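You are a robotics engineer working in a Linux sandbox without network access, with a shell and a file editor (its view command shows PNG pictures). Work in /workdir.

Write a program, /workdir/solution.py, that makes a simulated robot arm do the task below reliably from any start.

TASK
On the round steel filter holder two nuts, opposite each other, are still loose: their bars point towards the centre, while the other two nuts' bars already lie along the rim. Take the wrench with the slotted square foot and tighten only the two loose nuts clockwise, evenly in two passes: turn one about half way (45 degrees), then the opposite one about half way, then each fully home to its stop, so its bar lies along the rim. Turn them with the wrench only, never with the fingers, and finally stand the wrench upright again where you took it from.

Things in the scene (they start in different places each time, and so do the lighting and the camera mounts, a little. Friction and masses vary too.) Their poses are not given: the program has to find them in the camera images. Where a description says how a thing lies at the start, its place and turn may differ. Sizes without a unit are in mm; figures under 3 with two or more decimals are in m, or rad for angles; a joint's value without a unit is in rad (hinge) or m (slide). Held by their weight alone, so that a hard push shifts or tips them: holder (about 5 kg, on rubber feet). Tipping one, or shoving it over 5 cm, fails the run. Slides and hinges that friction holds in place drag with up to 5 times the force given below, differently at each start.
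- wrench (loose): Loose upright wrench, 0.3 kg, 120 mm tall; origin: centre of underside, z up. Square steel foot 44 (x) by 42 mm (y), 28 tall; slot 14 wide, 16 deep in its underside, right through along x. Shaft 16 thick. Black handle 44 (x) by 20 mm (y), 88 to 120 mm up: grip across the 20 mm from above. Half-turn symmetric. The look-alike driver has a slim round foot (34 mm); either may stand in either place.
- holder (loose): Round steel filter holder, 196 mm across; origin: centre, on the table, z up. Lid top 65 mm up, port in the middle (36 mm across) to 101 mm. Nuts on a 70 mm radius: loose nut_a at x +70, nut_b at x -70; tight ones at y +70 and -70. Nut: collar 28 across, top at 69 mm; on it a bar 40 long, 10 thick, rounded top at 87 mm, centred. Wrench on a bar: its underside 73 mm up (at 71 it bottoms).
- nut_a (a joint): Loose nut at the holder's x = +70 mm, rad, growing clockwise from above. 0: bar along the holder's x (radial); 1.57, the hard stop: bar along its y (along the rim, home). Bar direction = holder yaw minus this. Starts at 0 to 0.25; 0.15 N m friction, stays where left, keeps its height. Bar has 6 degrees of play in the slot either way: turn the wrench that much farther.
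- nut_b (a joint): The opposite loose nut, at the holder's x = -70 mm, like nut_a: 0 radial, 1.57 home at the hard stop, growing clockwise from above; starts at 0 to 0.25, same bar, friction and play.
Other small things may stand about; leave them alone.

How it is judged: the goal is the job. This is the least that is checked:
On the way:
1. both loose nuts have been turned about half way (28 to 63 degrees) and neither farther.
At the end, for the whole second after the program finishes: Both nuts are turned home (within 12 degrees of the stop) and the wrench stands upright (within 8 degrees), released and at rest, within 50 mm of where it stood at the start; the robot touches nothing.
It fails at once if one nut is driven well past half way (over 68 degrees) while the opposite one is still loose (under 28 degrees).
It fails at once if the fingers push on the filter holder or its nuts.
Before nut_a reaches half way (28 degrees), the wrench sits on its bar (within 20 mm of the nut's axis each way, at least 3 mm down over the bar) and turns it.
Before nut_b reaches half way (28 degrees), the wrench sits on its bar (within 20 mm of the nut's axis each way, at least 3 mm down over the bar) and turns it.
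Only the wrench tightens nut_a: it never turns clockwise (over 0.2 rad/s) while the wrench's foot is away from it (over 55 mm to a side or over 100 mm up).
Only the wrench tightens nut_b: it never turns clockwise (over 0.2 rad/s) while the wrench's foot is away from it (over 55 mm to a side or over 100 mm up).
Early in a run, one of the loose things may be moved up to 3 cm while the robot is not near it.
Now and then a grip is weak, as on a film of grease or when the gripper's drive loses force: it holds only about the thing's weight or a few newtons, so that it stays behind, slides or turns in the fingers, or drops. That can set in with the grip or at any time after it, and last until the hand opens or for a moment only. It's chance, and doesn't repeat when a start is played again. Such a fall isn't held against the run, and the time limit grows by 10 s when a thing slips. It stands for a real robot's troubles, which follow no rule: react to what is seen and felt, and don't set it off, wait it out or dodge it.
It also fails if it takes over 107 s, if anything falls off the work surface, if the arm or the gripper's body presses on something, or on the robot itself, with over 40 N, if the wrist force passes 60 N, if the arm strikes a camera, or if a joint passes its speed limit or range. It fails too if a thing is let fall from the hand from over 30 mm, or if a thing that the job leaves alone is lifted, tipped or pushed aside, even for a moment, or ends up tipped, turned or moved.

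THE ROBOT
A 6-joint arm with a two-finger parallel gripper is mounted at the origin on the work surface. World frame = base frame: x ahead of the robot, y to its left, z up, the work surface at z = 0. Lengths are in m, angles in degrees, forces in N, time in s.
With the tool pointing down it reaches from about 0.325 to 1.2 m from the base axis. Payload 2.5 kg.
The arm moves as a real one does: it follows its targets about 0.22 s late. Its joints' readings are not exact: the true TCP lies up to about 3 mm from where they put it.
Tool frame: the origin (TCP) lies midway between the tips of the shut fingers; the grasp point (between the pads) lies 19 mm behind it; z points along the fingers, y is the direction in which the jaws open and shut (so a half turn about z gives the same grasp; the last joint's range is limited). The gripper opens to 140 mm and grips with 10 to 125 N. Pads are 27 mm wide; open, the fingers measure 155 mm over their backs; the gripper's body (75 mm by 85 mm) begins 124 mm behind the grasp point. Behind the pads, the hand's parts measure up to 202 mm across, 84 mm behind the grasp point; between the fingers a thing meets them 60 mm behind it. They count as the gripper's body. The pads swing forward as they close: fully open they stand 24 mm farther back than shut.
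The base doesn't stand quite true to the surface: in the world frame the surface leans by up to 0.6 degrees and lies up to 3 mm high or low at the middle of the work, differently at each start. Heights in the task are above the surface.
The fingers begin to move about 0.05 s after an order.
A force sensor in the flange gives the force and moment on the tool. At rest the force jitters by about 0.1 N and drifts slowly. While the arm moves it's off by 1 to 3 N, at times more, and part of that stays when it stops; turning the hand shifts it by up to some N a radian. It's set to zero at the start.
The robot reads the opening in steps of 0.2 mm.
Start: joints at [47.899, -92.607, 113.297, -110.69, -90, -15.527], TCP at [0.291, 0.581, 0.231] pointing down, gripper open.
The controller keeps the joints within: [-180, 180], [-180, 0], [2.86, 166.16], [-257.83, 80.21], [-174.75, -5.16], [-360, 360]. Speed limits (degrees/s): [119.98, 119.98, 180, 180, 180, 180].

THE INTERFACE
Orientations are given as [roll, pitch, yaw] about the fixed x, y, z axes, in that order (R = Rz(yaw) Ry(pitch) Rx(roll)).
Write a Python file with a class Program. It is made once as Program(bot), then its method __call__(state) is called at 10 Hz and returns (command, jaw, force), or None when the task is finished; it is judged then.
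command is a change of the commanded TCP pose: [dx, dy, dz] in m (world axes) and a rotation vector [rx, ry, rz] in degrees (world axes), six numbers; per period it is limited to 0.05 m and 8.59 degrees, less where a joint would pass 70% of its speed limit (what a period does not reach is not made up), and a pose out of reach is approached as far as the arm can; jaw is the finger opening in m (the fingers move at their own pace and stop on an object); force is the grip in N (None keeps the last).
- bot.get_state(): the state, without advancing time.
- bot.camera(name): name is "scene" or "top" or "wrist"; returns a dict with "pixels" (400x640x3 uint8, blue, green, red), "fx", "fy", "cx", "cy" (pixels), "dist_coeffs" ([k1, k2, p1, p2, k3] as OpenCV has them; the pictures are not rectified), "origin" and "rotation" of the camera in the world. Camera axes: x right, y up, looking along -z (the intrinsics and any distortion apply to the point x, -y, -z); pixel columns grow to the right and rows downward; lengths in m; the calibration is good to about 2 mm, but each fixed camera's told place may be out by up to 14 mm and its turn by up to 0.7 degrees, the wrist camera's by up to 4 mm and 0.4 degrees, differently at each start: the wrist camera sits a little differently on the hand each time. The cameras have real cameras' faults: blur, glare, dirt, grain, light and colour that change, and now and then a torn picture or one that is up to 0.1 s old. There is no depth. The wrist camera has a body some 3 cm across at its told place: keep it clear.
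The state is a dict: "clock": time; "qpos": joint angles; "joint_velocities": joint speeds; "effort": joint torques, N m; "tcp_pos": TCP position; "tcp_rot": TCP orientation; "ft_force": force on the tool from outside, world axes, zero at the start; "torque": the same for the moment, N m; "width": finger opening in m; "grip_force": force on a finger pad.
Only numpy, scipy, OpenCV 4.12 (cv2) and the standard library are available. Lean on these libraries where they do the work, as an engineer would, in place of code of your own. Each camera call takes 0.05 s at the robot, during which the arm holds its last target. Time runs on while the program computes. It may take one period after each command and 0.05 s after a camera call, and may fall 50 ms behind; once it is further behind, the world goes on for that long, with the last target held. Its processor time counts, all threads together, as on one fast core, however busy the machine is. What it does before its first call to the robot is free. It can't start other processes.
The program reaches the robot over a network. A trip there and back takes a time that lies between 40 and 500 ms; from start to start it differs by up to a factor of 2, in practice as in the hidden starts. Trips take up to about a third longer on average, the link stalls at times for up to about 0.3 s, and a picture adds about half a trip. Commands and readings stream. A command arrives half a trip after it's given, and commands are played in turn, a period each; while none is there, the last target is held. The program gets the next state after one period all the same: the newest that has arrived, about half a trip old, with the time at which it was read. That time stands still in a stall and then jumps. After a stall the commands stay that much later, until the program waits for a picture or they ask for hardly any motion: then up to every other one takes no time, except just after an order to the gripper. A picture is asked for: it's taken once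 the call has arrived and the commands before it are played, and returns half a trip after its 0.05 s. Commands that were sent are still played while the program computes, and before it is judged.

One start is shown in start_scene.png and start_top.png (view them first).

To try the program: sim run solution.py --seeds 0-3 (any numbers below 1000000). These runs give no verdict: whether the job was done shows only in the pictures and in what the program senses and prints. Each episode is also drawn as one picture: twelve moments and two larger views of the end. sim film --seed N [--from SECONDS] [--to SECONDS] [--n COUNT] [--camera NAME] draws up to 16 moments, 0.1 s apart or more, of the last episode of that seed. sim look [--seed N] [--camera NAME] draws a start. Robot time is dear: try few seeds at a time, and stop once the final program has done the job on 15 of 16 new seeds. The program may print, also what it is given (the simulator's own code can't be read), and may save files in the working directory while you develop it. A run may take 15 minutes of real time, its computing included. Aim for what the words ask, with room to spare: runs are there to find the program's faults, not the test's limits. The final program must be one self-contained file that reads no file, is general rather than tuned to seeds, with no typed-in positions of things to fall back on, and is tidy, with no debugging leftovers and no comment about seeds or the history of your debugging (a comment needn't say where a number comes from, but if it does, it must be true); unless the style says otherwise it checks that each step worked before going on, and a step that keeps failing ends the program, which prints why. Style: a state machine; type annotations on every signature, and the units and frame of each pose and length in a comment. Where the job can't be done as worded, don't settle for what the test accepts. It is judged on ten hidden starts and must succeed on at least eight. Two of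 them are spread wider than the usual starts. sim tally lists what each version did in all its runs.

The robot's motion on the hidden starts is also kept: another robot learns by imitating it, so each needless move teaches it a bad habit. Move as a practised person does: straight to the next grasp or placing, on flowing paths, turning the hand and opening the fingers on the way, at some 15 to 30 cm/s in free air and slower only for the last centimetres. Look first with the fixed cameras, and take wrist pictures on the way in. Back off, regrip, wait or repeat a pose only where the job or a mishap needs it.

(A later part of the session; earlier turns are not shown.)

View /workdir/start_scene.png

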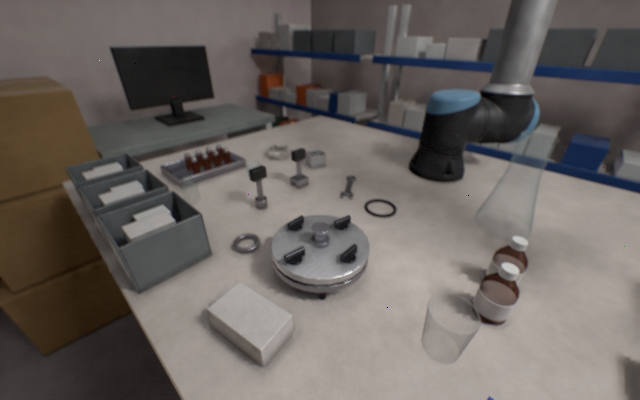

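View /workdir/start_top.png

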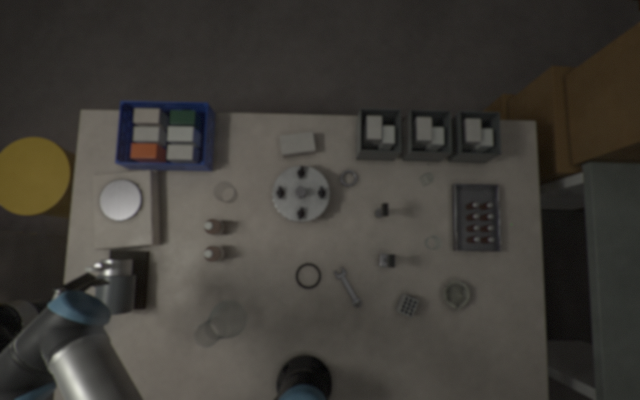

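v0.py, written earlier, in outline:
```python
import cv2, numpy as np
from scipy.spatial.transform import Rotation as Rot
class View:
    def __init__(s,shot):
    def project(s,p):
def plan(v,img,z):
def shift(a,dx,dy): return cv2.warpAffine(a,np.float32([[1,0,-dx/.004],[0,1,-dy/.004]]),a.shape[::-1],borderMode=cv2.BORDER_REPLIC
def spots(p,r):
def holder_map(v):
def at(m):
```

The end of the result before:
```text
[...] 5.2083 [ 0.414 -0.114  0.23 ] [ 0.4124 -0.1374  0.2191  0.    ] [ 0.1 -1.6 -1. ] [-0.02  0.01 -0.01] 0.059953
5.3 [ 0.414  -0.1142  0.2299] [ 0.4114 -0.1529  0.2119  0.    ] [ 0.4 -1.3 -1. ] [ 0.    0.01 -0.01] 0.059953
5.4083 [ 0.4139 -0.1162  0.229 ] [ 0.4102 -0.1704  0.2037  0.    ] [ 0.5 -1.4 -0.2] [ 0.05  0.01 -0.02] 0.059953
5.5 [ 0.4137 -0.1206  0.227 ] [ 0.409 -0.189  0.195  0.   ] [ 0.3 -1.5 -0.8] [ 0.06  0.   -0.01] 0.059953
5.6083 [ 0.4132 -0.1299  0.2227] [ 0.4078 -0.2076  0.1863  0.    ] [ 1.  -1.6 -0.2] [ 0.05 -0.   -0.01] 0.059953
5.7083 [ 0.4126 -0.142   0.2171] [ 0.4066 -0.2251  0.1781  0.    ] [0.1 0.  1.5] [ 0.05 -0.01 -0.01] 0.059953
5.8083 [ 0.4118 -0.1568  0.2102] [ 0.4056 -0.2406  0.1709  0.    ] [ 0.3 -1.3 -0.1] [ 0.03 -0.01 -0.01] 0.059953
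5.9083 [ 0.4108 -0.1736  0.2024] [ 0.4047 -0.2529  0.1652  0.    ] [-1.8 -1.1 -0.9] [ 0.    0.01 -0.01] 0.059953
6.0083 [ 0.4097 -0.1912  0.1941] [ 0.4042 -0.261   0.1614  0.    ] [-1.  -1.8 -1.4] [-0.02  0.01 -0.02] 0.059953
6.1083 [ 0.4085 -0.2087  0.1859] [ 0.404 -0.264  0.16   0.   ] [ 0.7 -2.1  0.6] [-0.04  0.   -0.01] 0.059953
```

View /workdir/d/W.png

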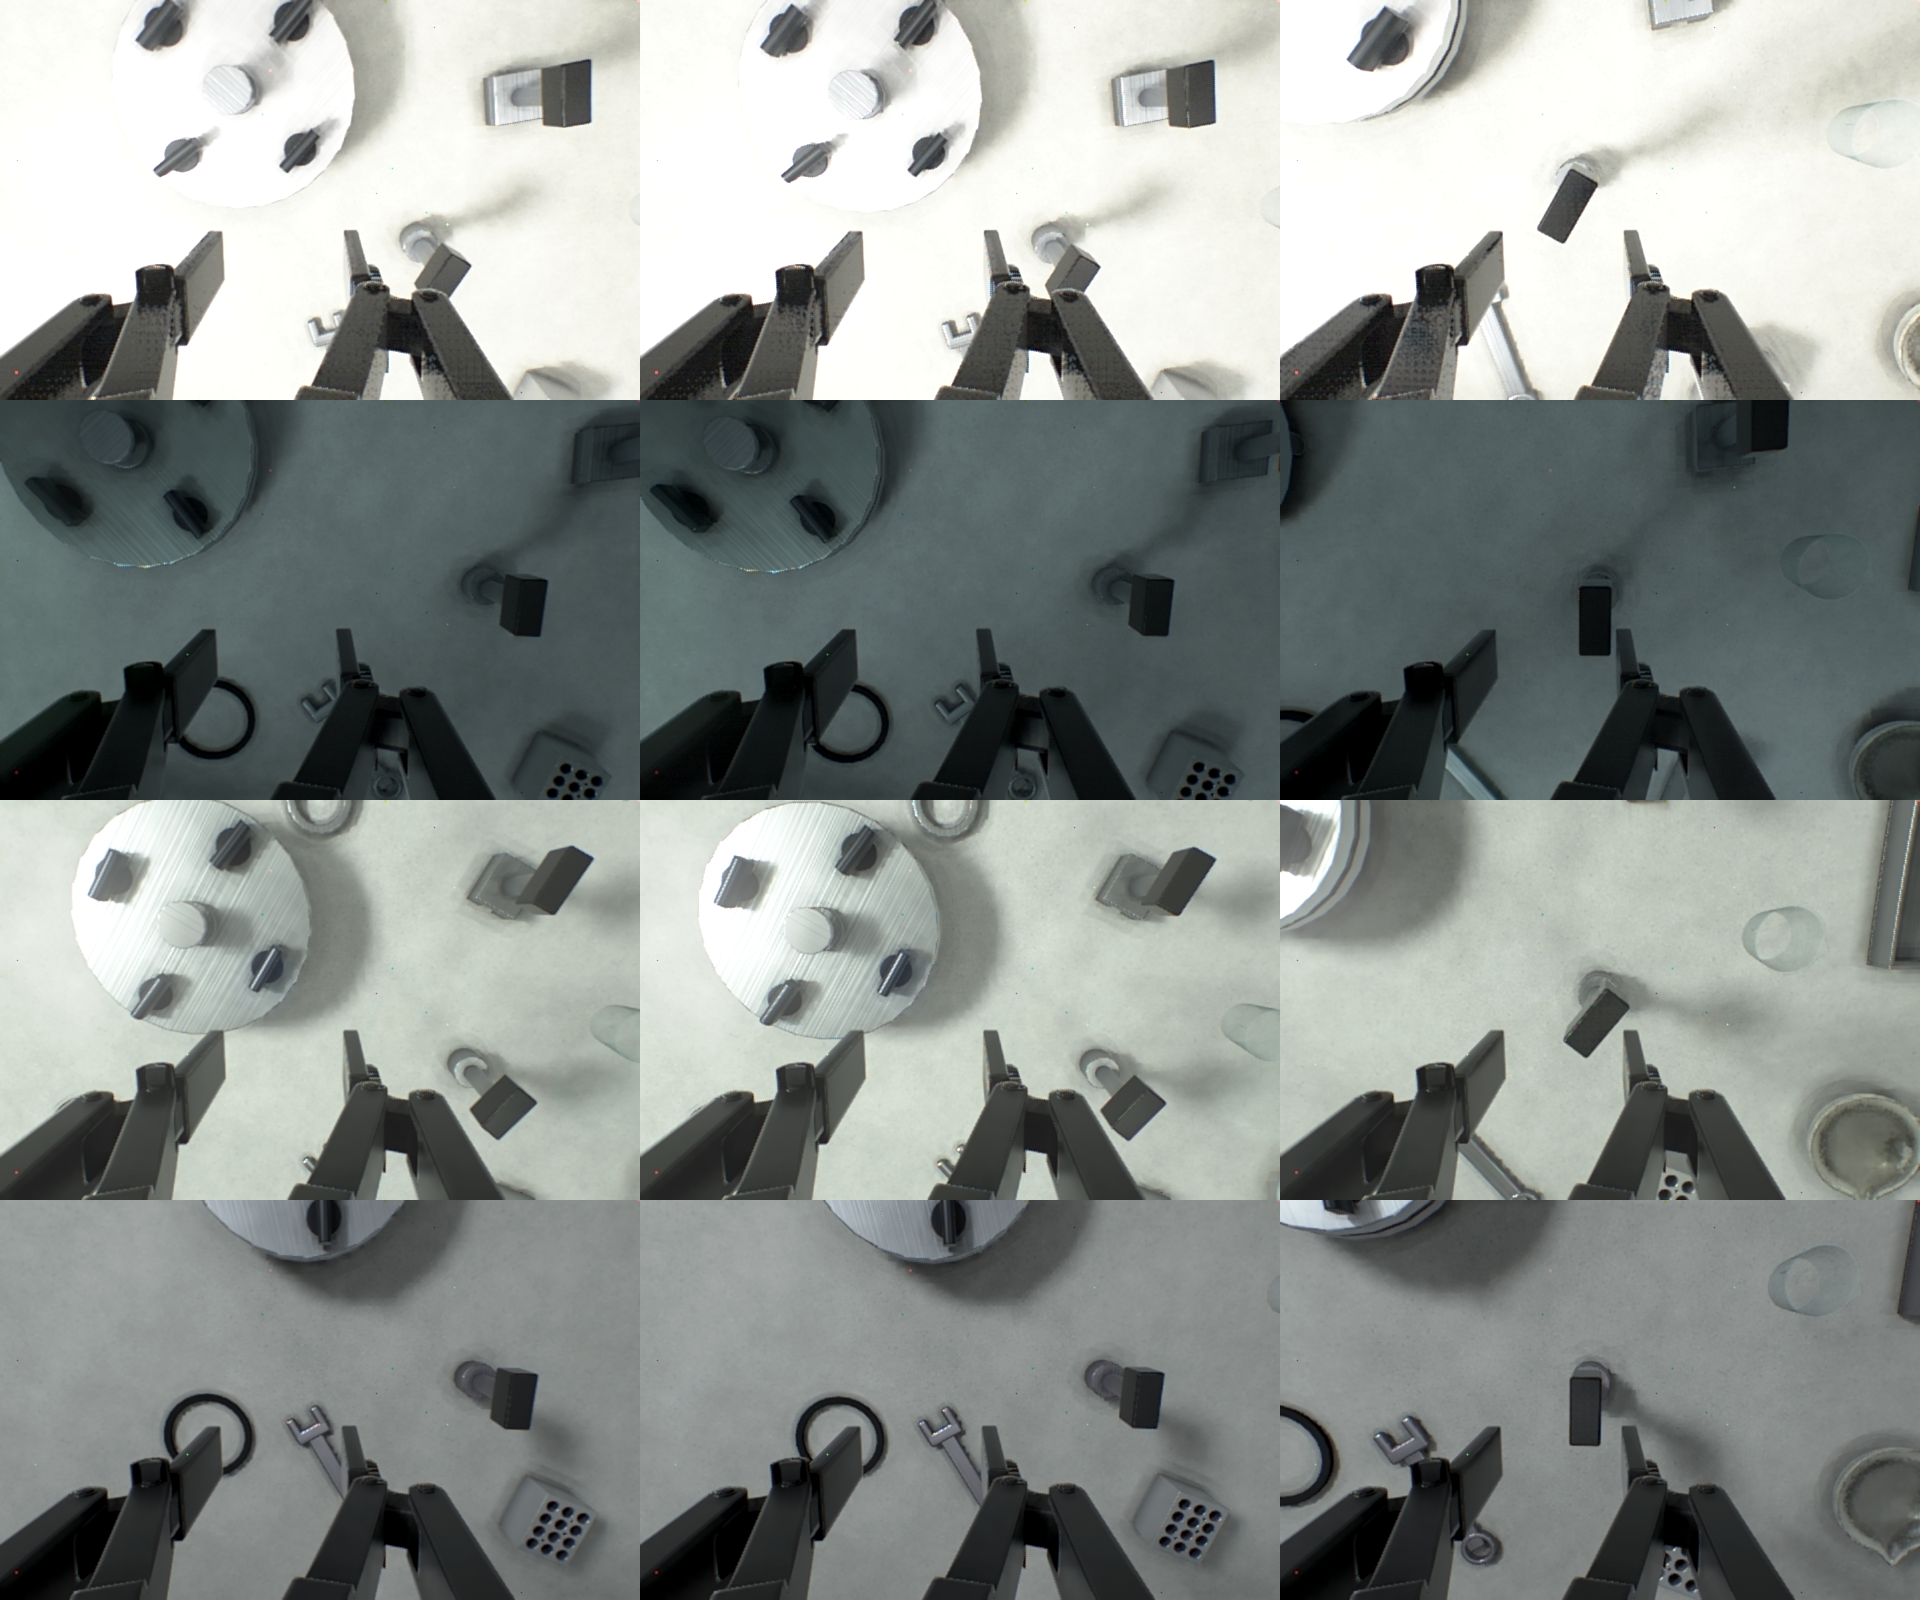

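```bash
cd /workdir; python3 - <<'E'
import pickle,cv2,numpy as np
L=lambda i,k:pickle.load(open(f'd/e{i}.pkl','rb'))[0][k]['pixels']
a=cv2.resize(L(2,2)[:320,40:600],None,fx=3.4,fy=3.4,interpolation=cv2.INTER_CUBIC)
b=np.hstack([L(i,2) for i in (5,6,8)])[:,:a.shape[1]]
cv2.imwrite('d/W.png',np.vstack([a,b]))
from v0 import *
for i in range(3):
  o=pickle.load(open(f'd/s{i}.pkl','rb')); v=View(o['wrist']); st=o['st']; R=Rot.from_euler('xyz',st['tcp_rot'],degrees=True).as_matrix()
  print(R.T@(v.o-st['tcp_pos']), Rot.from_matrix(R.T@v.R).as_euler('xyz',degrees=True))
print(v.project(np.array([[x,y,-.024] for y in(-.07,.07) for x in (.0135,-.0135)])@R.T+st['tcp_pos']))
m=np.mean([cv2.normalize(View(pickle.load(open(f'd/s{i}.pkl','rb'))['wrist']).log[220:],None,0,255,cv2.NORM_MINMAX) for i in range(30)],0)
m=cv2.cvtColor(cv2.resize(m.astype(np.uint8),None,fx=3,fy=3),cv2.COLOR_GRAY2BGR)
for p in v.project(np.array([[x,y,z] for y in(-.07,.07,-.0775,.0775) for x in (.0135,-.0135) for z in(-.024,-.08)])@R.T+st['tcp_pos']): cv2.circle(m,(int(p[0]*3+1),int((p[1]-220)*3+1)),3,(0,0,255),-1)
cv2.imwrite('d/T.png',m)
E
```

View /workdir/d/W.png

View /workdir/d/T.png

```text
[ 0.07102624  0.02266088 -0.22475798] [-1.25540788e+01 -1.64426342e-03  8.99751965e+01]
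[ 0.07100502  0.02267364 -0.22474074] [-1.25563253e+01 -1.83165719e-03  8.99727523e+01]
[ 0.07101826  0.02270518 -0.22475777] [-1.25536093e+01 -2.76225483e-03  8.99735622e+01]
[[119.80908125 232.57528007]
 [124.98155712 288.80543358]
 [428.31049933 232.24996075]
 [425.77397163 287.60748023]]
```

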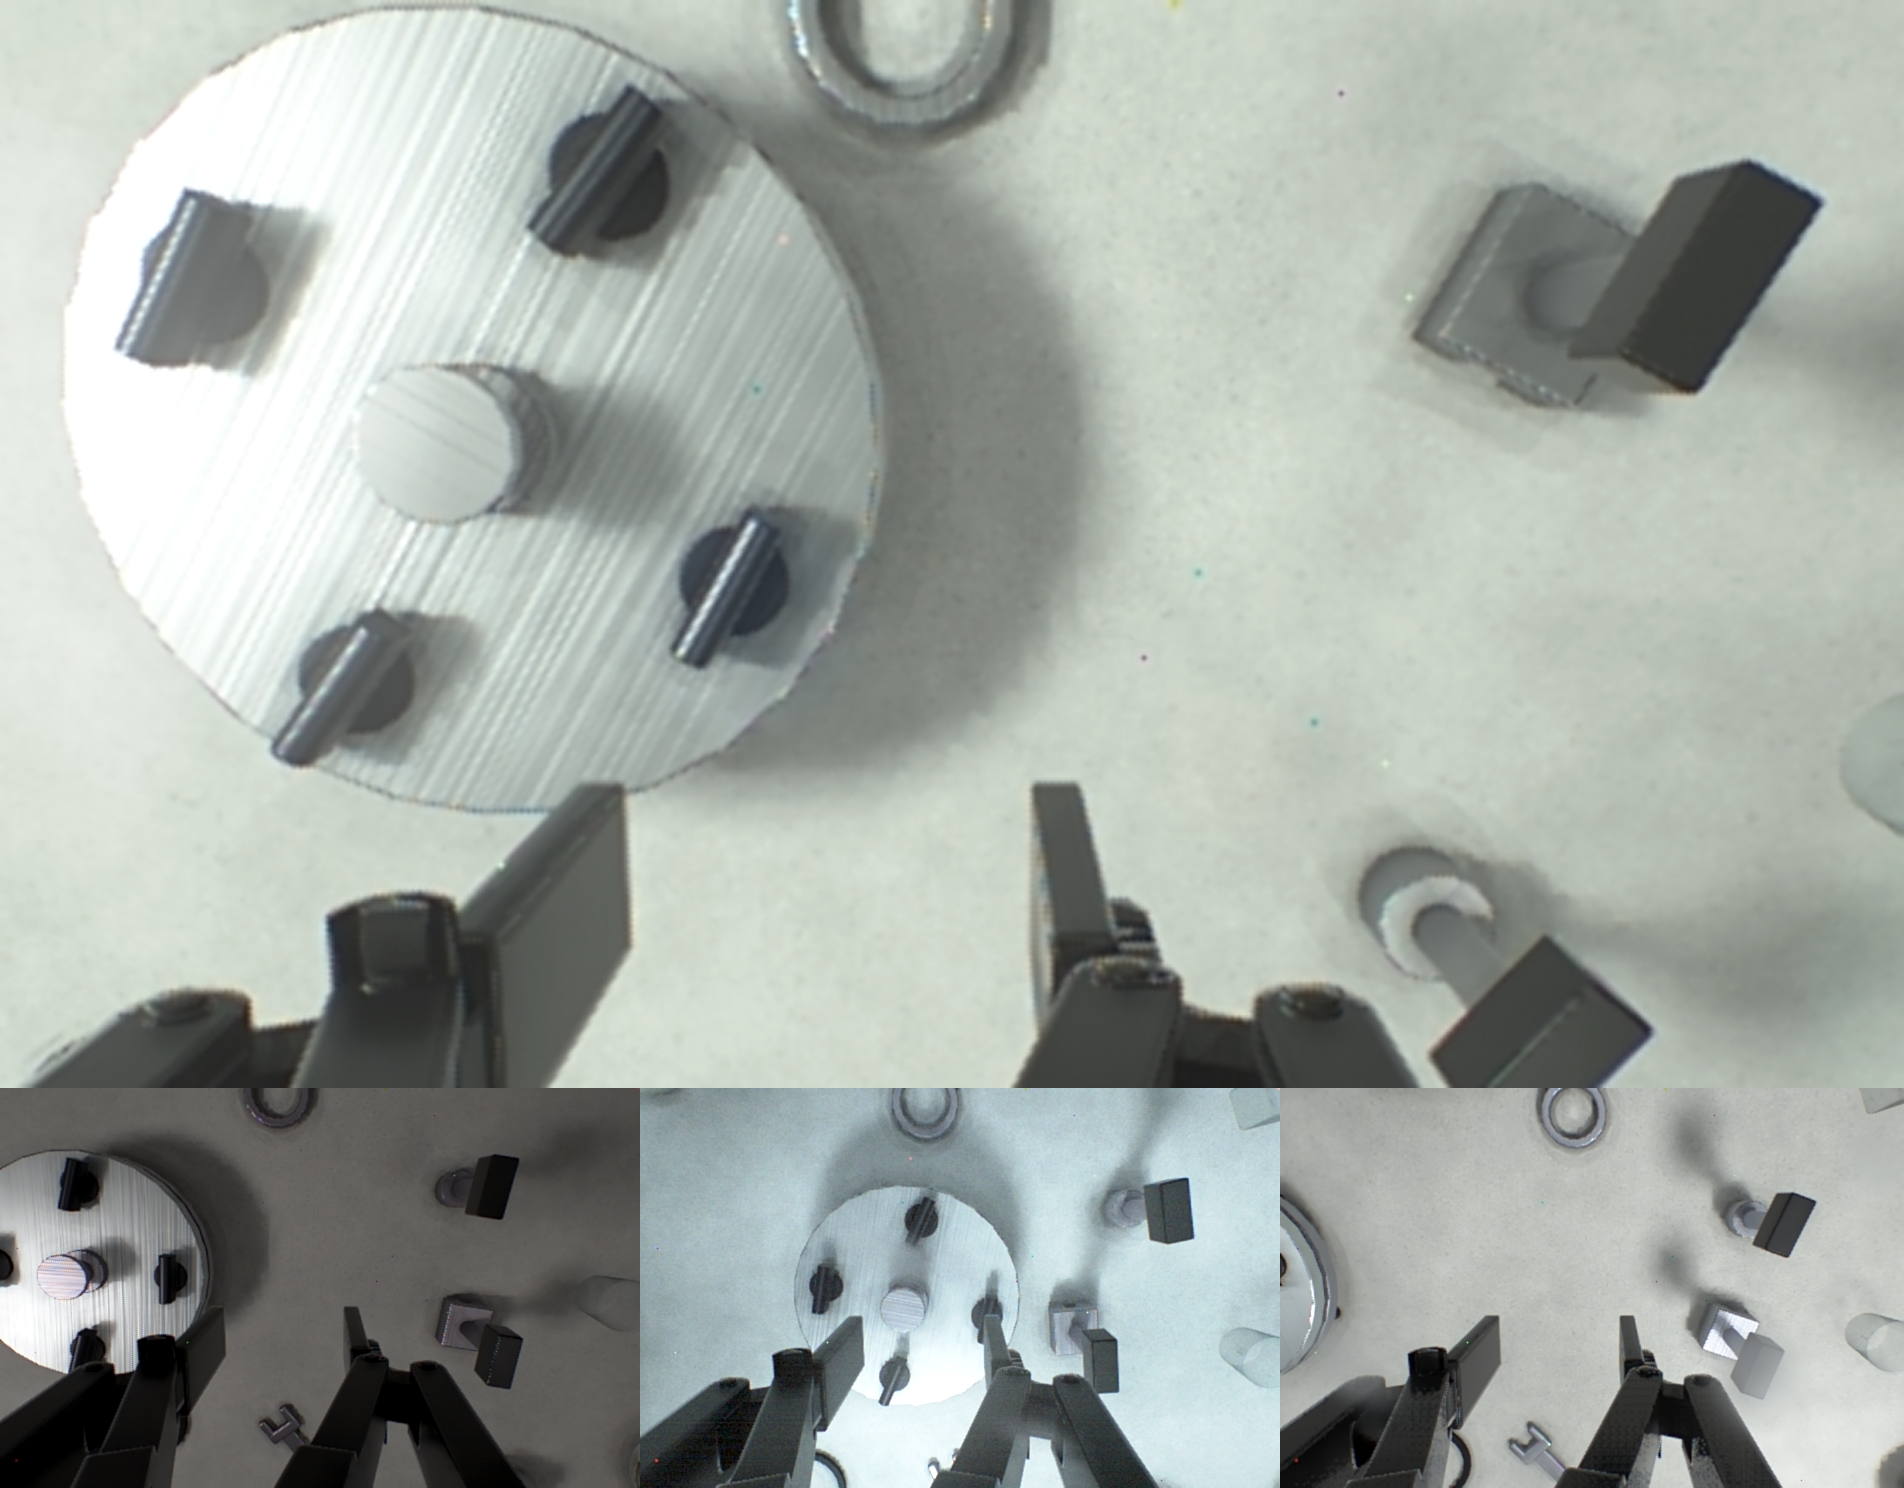

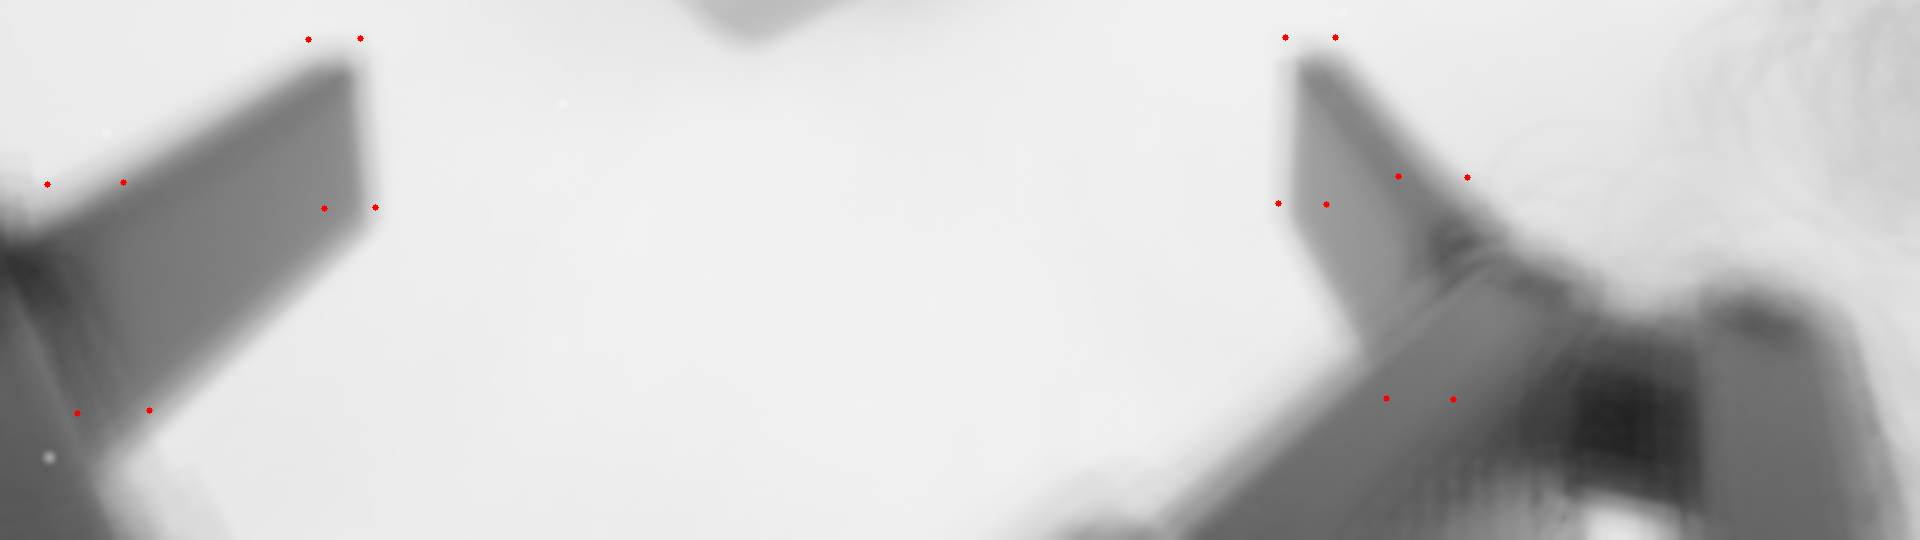

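```bash
cd /workdir; cat > p1.py <<'E'
"""Tighten the filter holder's two loose nuts with the slotted wrench, in two passes.

Lengths are in m, angles in rad, forces in N and times in s, in the world frame, unless a comment
says otherwise. A pose is [x, y, z, yaw, pitch, roll] with R = Rz(yaw) Ry(pitch) Rx(roll).
The hand frame is the tool frame turned half a turn about its x: origin at the TCP, jaws along y,
z from the fingertips towards the wrist. So a hand that points down has no pitch and no roll.
"""
from dataclasses import dataclass
from enum import Enum, auto
from itertools import permutations, product
from typing import Any, Callable, Generator, NamedTuple, Optional, Sequence

import cv2
import numpy as np
from numpy.typing import ArrayLike
from scipy.optimize import least_squares
from scipy.spatial.transform import Rotation

Array = np.ndarray
Order = tuple[list[float], float, float]  # TCP step (m, degrees, world axes), jaw (m), grip (N)
DEG = np.pi / 180


# ---------------------------------------------------------------- geometry

def rotation(pose: Array) -> Array:
    """Rotation matrix of a pose."""
    return Rotation.from_euler("ZYX", pose[3:6]).as_matrix()


def place(pose: Array, points: ArrayLike) -> Array:
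    """Points (m) in the pose's own frame, expressed in its parent frame."""
    return np.asarray(points) @ rotation(pose).T + pose[:3]


def compose(outer: Array, inner: Array) -> Array:
    """A pose given in the frame `outer`, expressed in that frame's parent."""
    turn = Rotation.from_matrix(rotation(outer) @ rotation(inner))
    return np.r_[place(outer, inner[:3]), turn.as_euler("ZYX")]


def inverse(pose: Array) -> Array:
    """The parent frame's pose in the pose's own frame."""
    back = rotation(pose).T
    return np.r_[-back @ pose[:3], Rotation.from_matrix(back).as_euler("ZYX")]


def upright(position: ArrayLike, yaw: float) -> Array:
    """A pose without pitch or roll."""
    return np.r_[position, yaw, 0.0, 0.0]


def at_height(pose: Array, z: float) -> Array:
    """The same pose at height z (m, world)."""
    return np.r_[pose[:2], z, pose[3:]]


def nearest(angle: float, reference: float, period: float = np.pi) -> float:
    """The angle, shifted by whole periods to lie nearest the reference (rad)."""
    return angle - period * round((angle - reference) / period)


def grid(reach: float, step: float) -> Array:
    """Level offsets (m) on a square grid, within `reach` of zero."""
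    ticks = step * np.arange(-int(reach / step), int(reach / step) + 1)
    offsets = np.stack(np.meshgrid(ticks, ticks), -1).reshape(-1, 2)
    return offsets[np.hypot(*offsets.T) <= reach]


# ---------------------------------------------------------------- shapes

class Part(NamedTuple):
    """A convex piece of a thing. A shape is a list of them, from the top down."""
    points: Array  # corners, m
    dark: bool  # darker than whatever is behind it
    weight: float  # trust in its outline; at 0 it only hides other parts


Shape = Callable[[Array], list[Part]]  # parameters, beginning with a pose, to parts in the world


def box(length: float, width: float, low: float, high: float) -> Array:
    """Corners (m) of a box round the z axis."""
    return np.array(list(product((-length / 2, length / 2), (-width / 2, width / 2), {low, high})))


def cylinder(across: float, low: float, high: float, sides: int = 20) -> Array:
    """Rim points (m) of a cylinder round the z axis."""
    return np.array([(across / 2 * np.cos(a), across / 2 * np.sin(a), z)
                     for a in np.arange(sides) * 2 * np.pi / sides for z in {low, high}])


# Sizes in m, each in its thing's own frame.
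NUT_RADIUS, LID_TOP, BAR_TOP, PORT_TOP, TOOL_TOP = 0.070, 0.065, 0.087, 0.101, 0.120
HANDLE = Part(box(0.044, 0.020, 0.088, TOOL_TOP), True, 1.0)
SHAFT = Part(cylinder(0.016, 0.028, 0.088, 12), False, 0.4)
WRENCH = [HANDLE, SHAFT, Part(box(0.044, 0.042, 0.028, 0.028), False, 0.8),
          Part(box(0.044, 0.042, 0.0, 0.028), False, 0.8)]
DRIVER = [HANDLE, SHAFT, Part(cylinder(0.034, 0.028, 0.028), False, 0.8),
          Part(cylinder(0.034, 0.0, 0.028), False, 0.8)]
BAR_CROWN = cylinder(0.010, -0.020, 0.020, 12)[:, ::-1] + [0.0, 0.0, BAR_TOP - 0.005]
NUT = [Part(np.vstack([BAR_CROWN, box(0.040, 0.010, 0.069, 0.069)]), True, 1.0),
       Part(cylinder(0.028, LID_TOP, 0.069), True, 1.0)]
LID = [Part(cylinder(0.036, PORT_TOP, PORT_TOP), False, 0.4),
       Part(cylinder(0.036, LID_TOP, PORT_TOP), False, 0.0),
       Part(cylinder(0.196, LID_TOP, LID_TOP, 48), False, 0.15)]
PAD = box(0.027, 0.0075, 0.0, 0.065)
KNUCKLE = np.vstack([box(0.040, 0.056, 0.058, 0.058) + [0.0, 0.028, 0.0],
                     box(0.040, 0.095, 0.130, 0.130) + [0.0, 0.025, 0.0]])


def posed(pose: Array, parts: list[Part]) -> list[Part]:
    """Parts moved from the pose's own frame to its parent."""
    turn = rotation(pose).T
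    return [Part(part.points @ turn + pose[:3], part.dark, part.weight) for part in parts]


def wrench_shape(pose: Array) -> list[Part]:
    """The wrench at a world pose."""
    return posed(pose, WRENCH)


def driver_shape(pose: Array) -> list[Part]:
    """The look-alike driver at a world pose."""
    return posed(pose, DRIVER)


def holder_shape(holder: Array) -> list[Part]:
    """`holder` is its world pose followed by the two loose nuts' clockwise angles (rad)."""
    nuts = [(1, 0, holder[6]), (-1, 0, holder[7]), (0, 1, 0.0), (0, -1, 0.0)]
    parts = [part for x, y, angle in nuts
             for part in posed(np.array([x * NUT_RADIUS, y * NUT_RADIUS, 0, -angle, 0, 0]), NUT)]
    return posed(holder, parts + LID)


def finger_shape(hand: Array, width: float) -> list[Part]:
    """The fingers of a hand at a world pose, `width` (m) apart."""
    setback = np.interp(width, [0.0, 0.02, 0.06, 0.10, 0.14], [0.0, 0.0005, 0.004, 0.011, 0.024])
    knuckles = [Part((KNUCKLE + [0, width / 2, setback]) * [1, side, 1], True, 0.0)
                for side in (-1, 1)]
    pads = [Part((PAD + [0, width / 2 + 0.00375, setback]) * [1, side, 1], True, 1.0)
            for side in (-1, 1)]
    return posed(hand, knuckles + pads)


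# ---------------------------------------------------------------- pictures

class Outline(NamedTuple):
    """Samples along the visible outline of a shape."""
    ends: Array  # the two corners each sample lies between
    share: Array  # how far it is from the first to the second
    normal: Array  # outward, in the picture
    dark: Array
    weight: Array

    def points(self, parts: list[Part]) -> Array:
        """Where the samples lie on these parts (m, world)."""
        corners = np.vstack([part.points for part in parts])[self.ends]
        return corners[:, 0] + self.share[:, None] * (corners[:, 1] - corners[:, 0])


class Match(NamedTuple):
    """How well (0 to 1) a shape with these parameters agrees with a picture."""
    score: float
    params: Array


class View:
    """A picture with its camera: projects shapes into it and matches them to its edges."""

    def __init__(self, shot: dict[str, Any], blur: float) -> None:
        self.focal = np.array([shot["fx"], shot["fy"]])  # px
        self.centre = np.array([shot["cx"], shot["cy"]])  # px
        self.radial = np.asarray(shot["dist_coeffs"])[:2]
        self.origin = np.array(shot["origin"], float)  # m, world
        told = Rotation.from_euler("xyz", shot["rotation"], degrees=True).as_matrix()
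        self.axes = told * [1, -1, -1]  # right, down and ahead, in the world
        self.blockers: list[Part] = []  # whatever hangs in front of the scene
        grey = cv2.cvtColor(shot["pixels"], cv2.COLOR_BGR2GRAY).astype(np.float32)
        self.size = np.array(grey.shape[::-1])  # px
        self.grey = cv2.GaussianBlur(grey, (0, 0), 0.7)
        self.log = np.log(cv2.GaussianBlur(grey, (0, 0), blur) + 12)
        slope = cv2.Sobel(self.log, -1, 1, 0) + 1j * cv2.Sobel(self.log, -1, 0, 1)
        strength = np.abs(slope)
        grain = 0.03 + np.median(strength[::4, ::4])
        self.edges = slope / np.hypot(strength, grain)  # points to the light side; 1 if clear

    def project(self, points: Array) -> Array:
        """Pixels of points (m, world)."""
        local = (points - self.origin) @ self.axes
        flat = local[..., :2] / np.maximum(local[..., 2:], 0.01)
        r2 = np.minimum((flat ** 2).sum(-1, keepdims=True), 4.0)
        return flat * (1 + r2 * (self.radial[0] + r2 * self.radial[1])) * self.focal + self.centre

    def outline(self, parts: list[Part], spacing: float) -> Outline:
        """Sample the parts' outlines every `spacing` px, leaving out what is hidden."""
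        everything = self.blockers + parts
        pixels = self.project(np.vstack([part.points for part in everything]))
        starts = np.cumsum([0] + [len(part.points) for part in everything])
        hulls = [a + cv2.convexHull(pixels[a:b].astype(np.float32), returnPoints=False).ravel()
                 for a, b in zip(starts, starts[1:])]
        sizes = np.array([len(hull) for hull in hulls])
        ends = np.c_[np.concatenate(hulls), np.concatenate([np.roll(h, -1) for h in hulls])]
        base, along = pixels[ends[:, 0]], pixels[ends[:, 1]] - pixels[ends[:, 0]]
        length = np.hypot(*along.T) + 1e-9
        normal = along[:, ::-1] * [1, -1] / length[:, None]
        dark = np.array([part.dark for part in everything])
        weight = np.array([0.0] * len(self.blockers) + [part.weight for part in parts])
        owner = np.repeat(np.arange(len(hulls)), sizes)

        span = length * weight[owner]
        run = np.cumsum(span)
        marks = np.arange(spacing / 2, run[-1], spacing)
        side = np.searchsorted(run, marks)
        share = 1 - (run[side] - marks) / span[side]
        spots, owner = base[side] + share[:, None] * along[side], owner[side]

        outside = np.maximum.reduceat(spots @ normal.T - (base * normal).sum(1),
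                                      np.cumsum(sizes) - sizes, axis=1)
        other = np.arange(len(hulls))
        hides = (other < owner[:, None]) | ((other > owner[:, None]) & dark & dark[owner, None])
        margin = np.where(other < len(self.blockers), 3.0, 1.0)  # px
        seen = ~(hides & (outside < margin)).any(1) & ((spots > 3) & (spots < self.size - 4)).all(1)
        side, owner = side[seen], owner[seen]
        return Outline(ends[side] - starts[len(self.blockers)], share[seen], normal[side],
                       dark[owner], weight[owner])

    def agreement(self, outline: Outline, pixels: Array) -> Array:
        """Share of the outline that lies on a fitting edge, for each set of sample pixels."""
        col, row = (np.clip(pixels[..., i] + 0.5, 0, self.size[i] - 1).astype(int) for i in (0, 1))
        across = (self.edges[row, col] * (outline.normal @ [1, -1j]).astype(np.complex64)).real
        votes = np.square(np.square(across)) * ((across > 0) | ~outline.dark)
        return votes.sum(-1) / max(len(outline.dark), 20)

    def score(self, parts: list[Part]) -> float:
        """Share of the parts' visible outline that the picture bears out."""
        outline = self.outline(parts, 2.0)
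        return float(self.agreement(outline, self.project(outline.points(parts))))

    def search(self, shape: Shape, guess: Array, offsets: Array, spacing: float) -> Match:
        """The best match among level shifts (m, world) of a guess."""
        parts = shape(guess)
        outline = self.outline(parts, spacing)
        steps = np.array([[0, 0, 0], [0.01, 0, 0], [0, 0.01, 0], [-0.01, 0, 0], [0, -0.01, 0]])
        pixels = self.project(outline.points(parts) + steps[:, None]).astype(np.float32)
        rate = (pixels[1:3] - pixels[3:5]) / 0.02  # px per m
        scores = self.agreement(outline,
                                pixels[0] + np.tensordot(offsets.astype(np.float32), rate, 1))
        best = scores.argmax()
        return Match(float(scores[best]), np.r_[guess[:2] + offsets[best], guess[2:]])

    def nearest_edges(self, outline: Outline, pixels: Array, reach: float) -> tuple[Array, Array]:
        """The edge (px) within `reach` px across each sample, and how far to trust it."""
        ticks = np.arange(-reach - 1, reach + 1.1, 0.25)
        rays = (pixels[:, None] + ticks[:, None] * outline.normal[:, None]).astype(np.float32)
        profile = cv2.remap(self.grey, rays, None, cv2.INTER_CUBIC, None, cv2.BORDER_REPLICATE)
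        rise = profile[:, 4:] - profile[:, :-4]
        rise, ticks = np.where(outline.dark[:, None], rise, np.abs(rise)), ticks[3:-3]
        peaks = rise[:, 1:-1] * ((rise[:, 1:-1] >= rise[:, 2:]) & (rise[:, 1:-1] >= rise[:, :-2]))
        peaks = np.maximum(peaks, 0) * np.exp(-0.5 * (ticks / reach) ** 2)
        contrast = peaks.max(1) / (profile.mean(1) + 12)
        return pixels + ticks[peaks.argmax(1), None] * outline.normal, contrast / (contrast + 0.04)

    def fit(self, shape: Shape, guess: Array, spread: ArrayLike) -> Match:
        """Pull a shape onto the edges. `spread` is each parameter's likely error; 0 fixes it."""
        basis = np.diag(spread)[np.flatnonzero(spread)]
        change = np.zeros(len(basis) + 1)  # the last is how far (px) glare eats into dark parts

        def misfit(trial: Array) -> Array:
            pixels = self.project(outline.points(shape(guess + trial[:-1] @ basis)))
            gap = ((pixels - edges) * outline.normal).sum(1) - trial[-1] * outline.dark
            return np.r_[trust * np.arctan(gap * 4 / reach), trial]

        for reach in (6.0, 3.0, 2.0):
            parts = shape(guess + change[:-1] @ basis)
            outline = self.outline(parts, 2.0)
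            if len(outline.dark) < 20:
                return Match(0.0, guess)
            edges, trust = self.nearest_edges(outline, self.project(outline.points(parts)), reach)
            change = least_squares(misfit, change, max_nfev=6, ftol=1e-3).x
        params = guess + change[:-1] @ basis
        return Match(self.score(shape(params)), params)

    def find(self, shape: Shape, guesses: Sequence[Array], reach: float,
             spread: ArrayLike) -> Match:
        """Search within `reach` (m) of each guess, then fit the best finds."""
        offsets = grid(reach, 0.003)
        rough = ranked([self.search(shape, guess, offsets, 6.0) for guess in guesses])
        return ranked([self.fit(shape, match.params, spread) for match in rough[:2]
                       if match.score >= 0.85 * rough[0].score])[0]


def ranked(matches: list[Match]) -> list[Match]:
    """Matches, best first."""
    return sorted(matches, key=lambda match: -match.score)


def turned(params: Array, turns: ArrayLike) -> list[Array]:
    """Copies of a shape's parameters with each of the turns (degrees) added to the yaw."""
    return [np.r_[params[:3], params[3] + turn * DEG, params[4:]] for turn in turns]


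# ---------------------------------------------------------------- the fixed cameras

CELL = 0.004  # m
PLAN = np.dstack(np.meshgrid(np.arange(0.24, 0.96, CELL), np.arange(-0.6, 0.6, CELL)))  # m, world


def plan_view(view: View, z: float) -> Array:
    """The picture laid onto the level plane at height z (m, world), cell by cell of PLAN."""
    pixels = view.project(np.dstack([PLAN, np.full(PLAN.shape[:2], z)])).astype(np.float32)
    return cv2.remap(view.log, pixels, None, cv2.INTER_LINEAR, None, cv2.BORDER_REPLICATE)


def ring(plan: Array, radius: float, count: int) -> Array:
    """For every cell, the values at `count` places on a circle (m) round it."""
    return np.array([cv2.warpAffine(plan, np.c_[np.eye(2), [np.cos(a), np.sin(a)]]
                                    * [1, 1, radius / CELL], plan.shape[::-1],
                                    borderMode=cv2.BORDER_REPLICATE)
                     for a in np.arange(count) * 2 * np.pi / count])


def dark_spots(view: View, z: float, radius: float) -> Array:
    """How much (0 to 1) each cell at height z (m) is darker than a circle (m) round it."""
    plan = cv2.GaussianBlur(plan_view(view, z), (0, 0), 1.2)
    lighter = np.sort(ring(plan, radius, 12) - plan, axis=0)[:8]
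    return np.sqrt(np.maximum(np.tanh(2 * lighter).mean(0), 0))


def distance_from(point: Array) -> Array:
    """Each cell's distance (m) from a point (m, world)."""
    return np.linalg.norm(PLAN - point[:2], axis=2)


def peak(plan: Array) -> Array:
    """Place (m, world) of the highest cell."""
    return PLAN.reshape(-1, 2)[plan.argmax()]


def holder_likeness(view: View) -> Array:
    """For each cell, the evidence of four dark nuts and a round rim centred on it."""
    nuts = ring(dark_spots(view, 0.076, 0.024), NUT_RADIUS, 40)
    lid = plan_view(view, LID_TOP)
    slope = cv2.Sobel(lid, -1, 1, 0) + 1j * cv2.Sobel(lid, -1, 0, 1)
    lines = slope ** 2 / (np.abs(slope) ** 2 + 0.12 ** 2)
    ticks = np.arange(-28, 29) * CELL
    spoke = ticks + 1j * ticks[:, None]
    band = np.exp(-0.5 * ((np.abs(spoke) - 0.098) / 0.003) ** 2)
    kernel = band / band.sum() * np.exp(2j * np.angle(spoke))
    rim = cv2.filter2D(lines.real, -1, kernel.real) + cv2.filter2D(lines.imag, -1, kernel.imag)
    return nuts.reshape(4, 10, *lid.shape).mean(0).max(0) + 0.6 * rim


def match_in_both(top: View, scene: View, shape: Shape, guess: Array, step: int,
                  reach: float) -> Match:
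    """Best yaw, in steps (degrees), for both cameras; they may differ by `reach` (m) in place."""
    near, far = grid(0.009, 0.002), grid(reach, 0.003)
    matches = []
    for trial in turned(guess, range(0, 180, step)):
        above, aside = top.search(shape, trial, near, 1.5), scene.search(shape, trial, far, 1.5)
        matches.append(Match(0.4 * above.score + 0.6 * aside.score, above.params))
    return ranked(matches)[0]


def survey_holder(top: View, scene: View) -> Match:
    """Roughly find the holder, and shift both cameras so that they agree on its place."""
    above, aside = holder_likeness(top), holder_likeness(scene)
    from_top = peak(above + cv2.dilate(aside, np.ones((25, 25), np.uint8)))
    from_scene = peak(aside * (distance_from(from_top) < 0.07))
    centre = (from_top + from_scene) / 2
    top.origin[:2] += centre - from_top
    scene.origin[:2] += centre - from_scene
    guess = np.r_[centre, np.zeros(4), 0.125, 0.125]
    return match_in_both(top, scene, holder_shape, guess, 6, 0.009)


def survey_tools(top: View, scene: View, holder: Array) -> list[Match]:
    """Roughly find the two upright tools, the one more like the wrench first."""
    aside = cv2.dilate(dark_spots(scene, 0.104, 0.05), np.ones((9, 9), np.uint8))
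    handles = dark_spots(top, 0.110, 0.034) * (1 + aside) * (distance_from(holder) > 0.11)
    finds = []
    for _ in range(6):
        spot = peak(handles)
        handles = handles * (distance_from(spot) > 0.045)
        finds.append([match_in_both(top, scene, shape, np.r_[spot, np.zeros(4)], 18, 0.027)
                      for shape in (wrench_shape, driver_shape)])
    first, second = max(permutations(finds, 2), key=lambda two: two[0][0].score + two[1][1].score)
    return [first[0], second[1]]
E
cat > t1.py <<'E'
from p1 import *
import pickle,time
def draw(im,v,parts,col,k=1):
    o=v.outline(parts,1.5)
    for p in v.project(o.points(parts)): cv2.circle(im,(int((p[0]+.5)*k),int((p[1]+.5)*k)),0,col,-1)
if __name__=='__main__':
  T=[]
  for i in range(30):
    o=pickle.load(open(f'd/s{i}.pkl','rb')); t=time.process_time()
    top,sc=View(o['top'],.8),View(o['scene'],.8); h=survey_holder(top,sc); t1=time.process_time(); w,d=survey_tools(top,sc,h.params)
    print(i,'%.2f %.2f'%(t1-t,time.process_time()-t1),*['%.2f %s %d |'%(m.score,m.params[:2].round(3),m.params[3]/DEG) for m in (h,w,d)])
    im=cv2.resize(o['scene']['pixels'],None,fx=1.2,fy=1.2)
    draw(im,sc,holder_shape(h.params),(0,255,0),1.2);draw(im,sc,wrench_shape(w.params),(0,0,255),1.2);draw(im,sc,driver_shape(d.params),(255,255,0),1.2)
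    T.append(im[130:390,210:540])
  cv2.imwrite('d/T.png',np.vstack([np.hstack(T[i*6:i*6+6]) for i in range(5)]))
E
OMP_NUM_THREADS=1 OPENBLAS_NUM_THREADS=1 python3 t1.py
```

View /workdir/d/T.png

```text
0 0.09 0.10 0.72 [ 0.6  -0.05] 138 | 0.70 [ 0.59  -0.298] 18 | 0.75 [ 0.452 -0.218] 144 |
1 0.09 0.11 0.72 [0.596 0.06 ] 42 | 0.68 [ 0.588 -0.34 ] 0 | 0.78 [ 0.472 -0.25 ] 0 |
2 0.09 0.10 0.70 [ 0.6   -0.032] 150 | 0.75 [0.768 0.374] 0 | 0.78 [ 0.454 -0.286] 144 |
3 0.08 0.11 0.77 [ 0.624 -0.106] 12 | 0.48 [ 0.812 -0.372] 90 | 0.79 [ 0.414 -0.27 ] 0 |
4 0.08 0.10 0.72 [ 0.562 -0.05 ] 132 | 0.69 [ 0.636 -0.258] 162 | 0.75 [ 0.486 -0.302] 0 |
5 0.08 0.10 0.71 [0.532 0.034] 174 | 0.71 [ 0.462 -0.3  ] 162 | 0.77 [ 0.594 -0.29 ] 162 |
6 0.08 0.10 0.74 [ 0.556 -0.116] 168 | 0.65 [ 0.512 -0.27 ] 0 | 0.75 [ 0.628 -0.312] 18 |
7 0.09 0.11 0.73 [0.606 0.154] 150 | 0.73 [ 0.618 -0.294] 36 | 0.79 [ 0.438 -0.264] 144 |
8 0.09 0.10 0.72 [0.562 0.166] 18 | 0.80 [0.766 0.364] 0 | 0.66 [ 0.616 -0.314] 162 |
9 0.08 0.10 0.71 [0.628 0.028] 12 | 0.70 [ 0.482 -0.22 ] 18 | 0.76 [ 0.552 -0.326] 126 |
10 0.08 0.10 0.73 [ 0.528 -0.022] 150 | 0.73 [ 0.576 -0.27 ] 18 | 0.77 [ 0.434 -0.332] 0 |
11 0.08 0.10 0.74 [0.488 0.02 ] 168 | 0.61 [ 0.402 -0.288] 144 | 0.78 [ 0.64  -0.286] 18 |
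12 0.08 0.10 0.75 [0.616 0.212] 174 | 0.71 [ 0.648 -0.248] 162 | 0.66 [ 0.456 -0.304] 18 |
13 0.08 0.11 0.76 [0.514 0.122] 0 | 0.73 [ 0.604 -0.244] 144 | 0.76 [ 0.466 -0.21 ] 18 |
14 0.08 0.10 0.70 [ 0.52  -0.056] 29 | 0.67 [ 0.486 -0.25 ] 36 | 0.71 [ 0.62  -0.288] 162 |
15 0.09 0.11 0.72 [ 0.552 -0.024] 150 | 0.68 [ 0.498 -0.272] 0 | 0.71 [ 0.586 -0.274] 18 |
16 0.08 0.10 0.75 [0.624 0.056] 0 | 0.62 [ 0.552 -0.26 ] 18 | 0.60 [ 0.476 -0.3  ] 36 |
17 0.08 0.10 0.75 [ 0.48  -0.062] 150 | 0.81 [0.756 0.372] 0 | 0.72 [ 0.606 -0.316] 0 |
18 0.08 0.10 0.70 [0.538 0.122] 168 | 0.71 [ 0.46  -0.292] 18 | 0.73 [ 0.644 -0.29 ] 18 |
19 0.09 0.10 0.77 [0.642 0.108] 150 | 0.72 [0.752 0.37 ] 0 | 0.70 [ 0.63  -0.228] 0 |
20 0.08 0.10 0.72 [ 0.59  -0.078] 12 | 0.65 [ 0.438 -0.352] 36 | 0.67 [0.748 0.358] 18 |
21 0.09 0.10 0.73 [0.57 0.13] 150 | 0.75 [ 0.426 -0.278] 144 | 0.81 [ 0.618 -0.254] 18 |
22 0.08 0.10 0.76 [0.604 0.042] 36 | 0.77 [ 0.462 -0.236] 18 | 0.79 [ 0.61 -0.29] 144 |
23 0.08 0.10 0.77 [0.576 0.132] 174 | 0.72 [ 0.654 -0.314] 0 | 0.73 [ 0.466 -0.282] 162 |
24 0.08 0.10 0.72 [0.476 0.126] 24 | 0.80 [ 0.582 -0.242] 162 | 0.81 [ 0.496 -0.252] 162 |
25 0.08 0.10 0.71 [ 0.552 -0.072] 6 | 0.59 [ 0.616 -0.344] 18 | 0.68 [ 0.452 -0.308] 18 |
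26 0.09 0.11 0.69 [ 0.476 -0.1  ] 18 | 0.68 [ 0.426 -0.242] 0 | 0.71 [ 0.59  -0.316] 162 |
27 0.09 0.11 0.76 [0.572 0.042] 162 | 0.71 [ 0.594 -0.262] 144 | 0.76 [ 0.476 -0.24 ] 162 |
28 0.09 0.11 0.79 [0.522 0.196] 174 | 0.70 [ 0.648 -0.25 ] 36 | 0.72 [ 0.448 -0.264] 36 |
29 0.09 0.11 0.75 [0.62 0.04] 168 | 0.63 [ 0.686 -0.398] 162 | 0.78 [ 0.454 -0.31 ] 0 |
```

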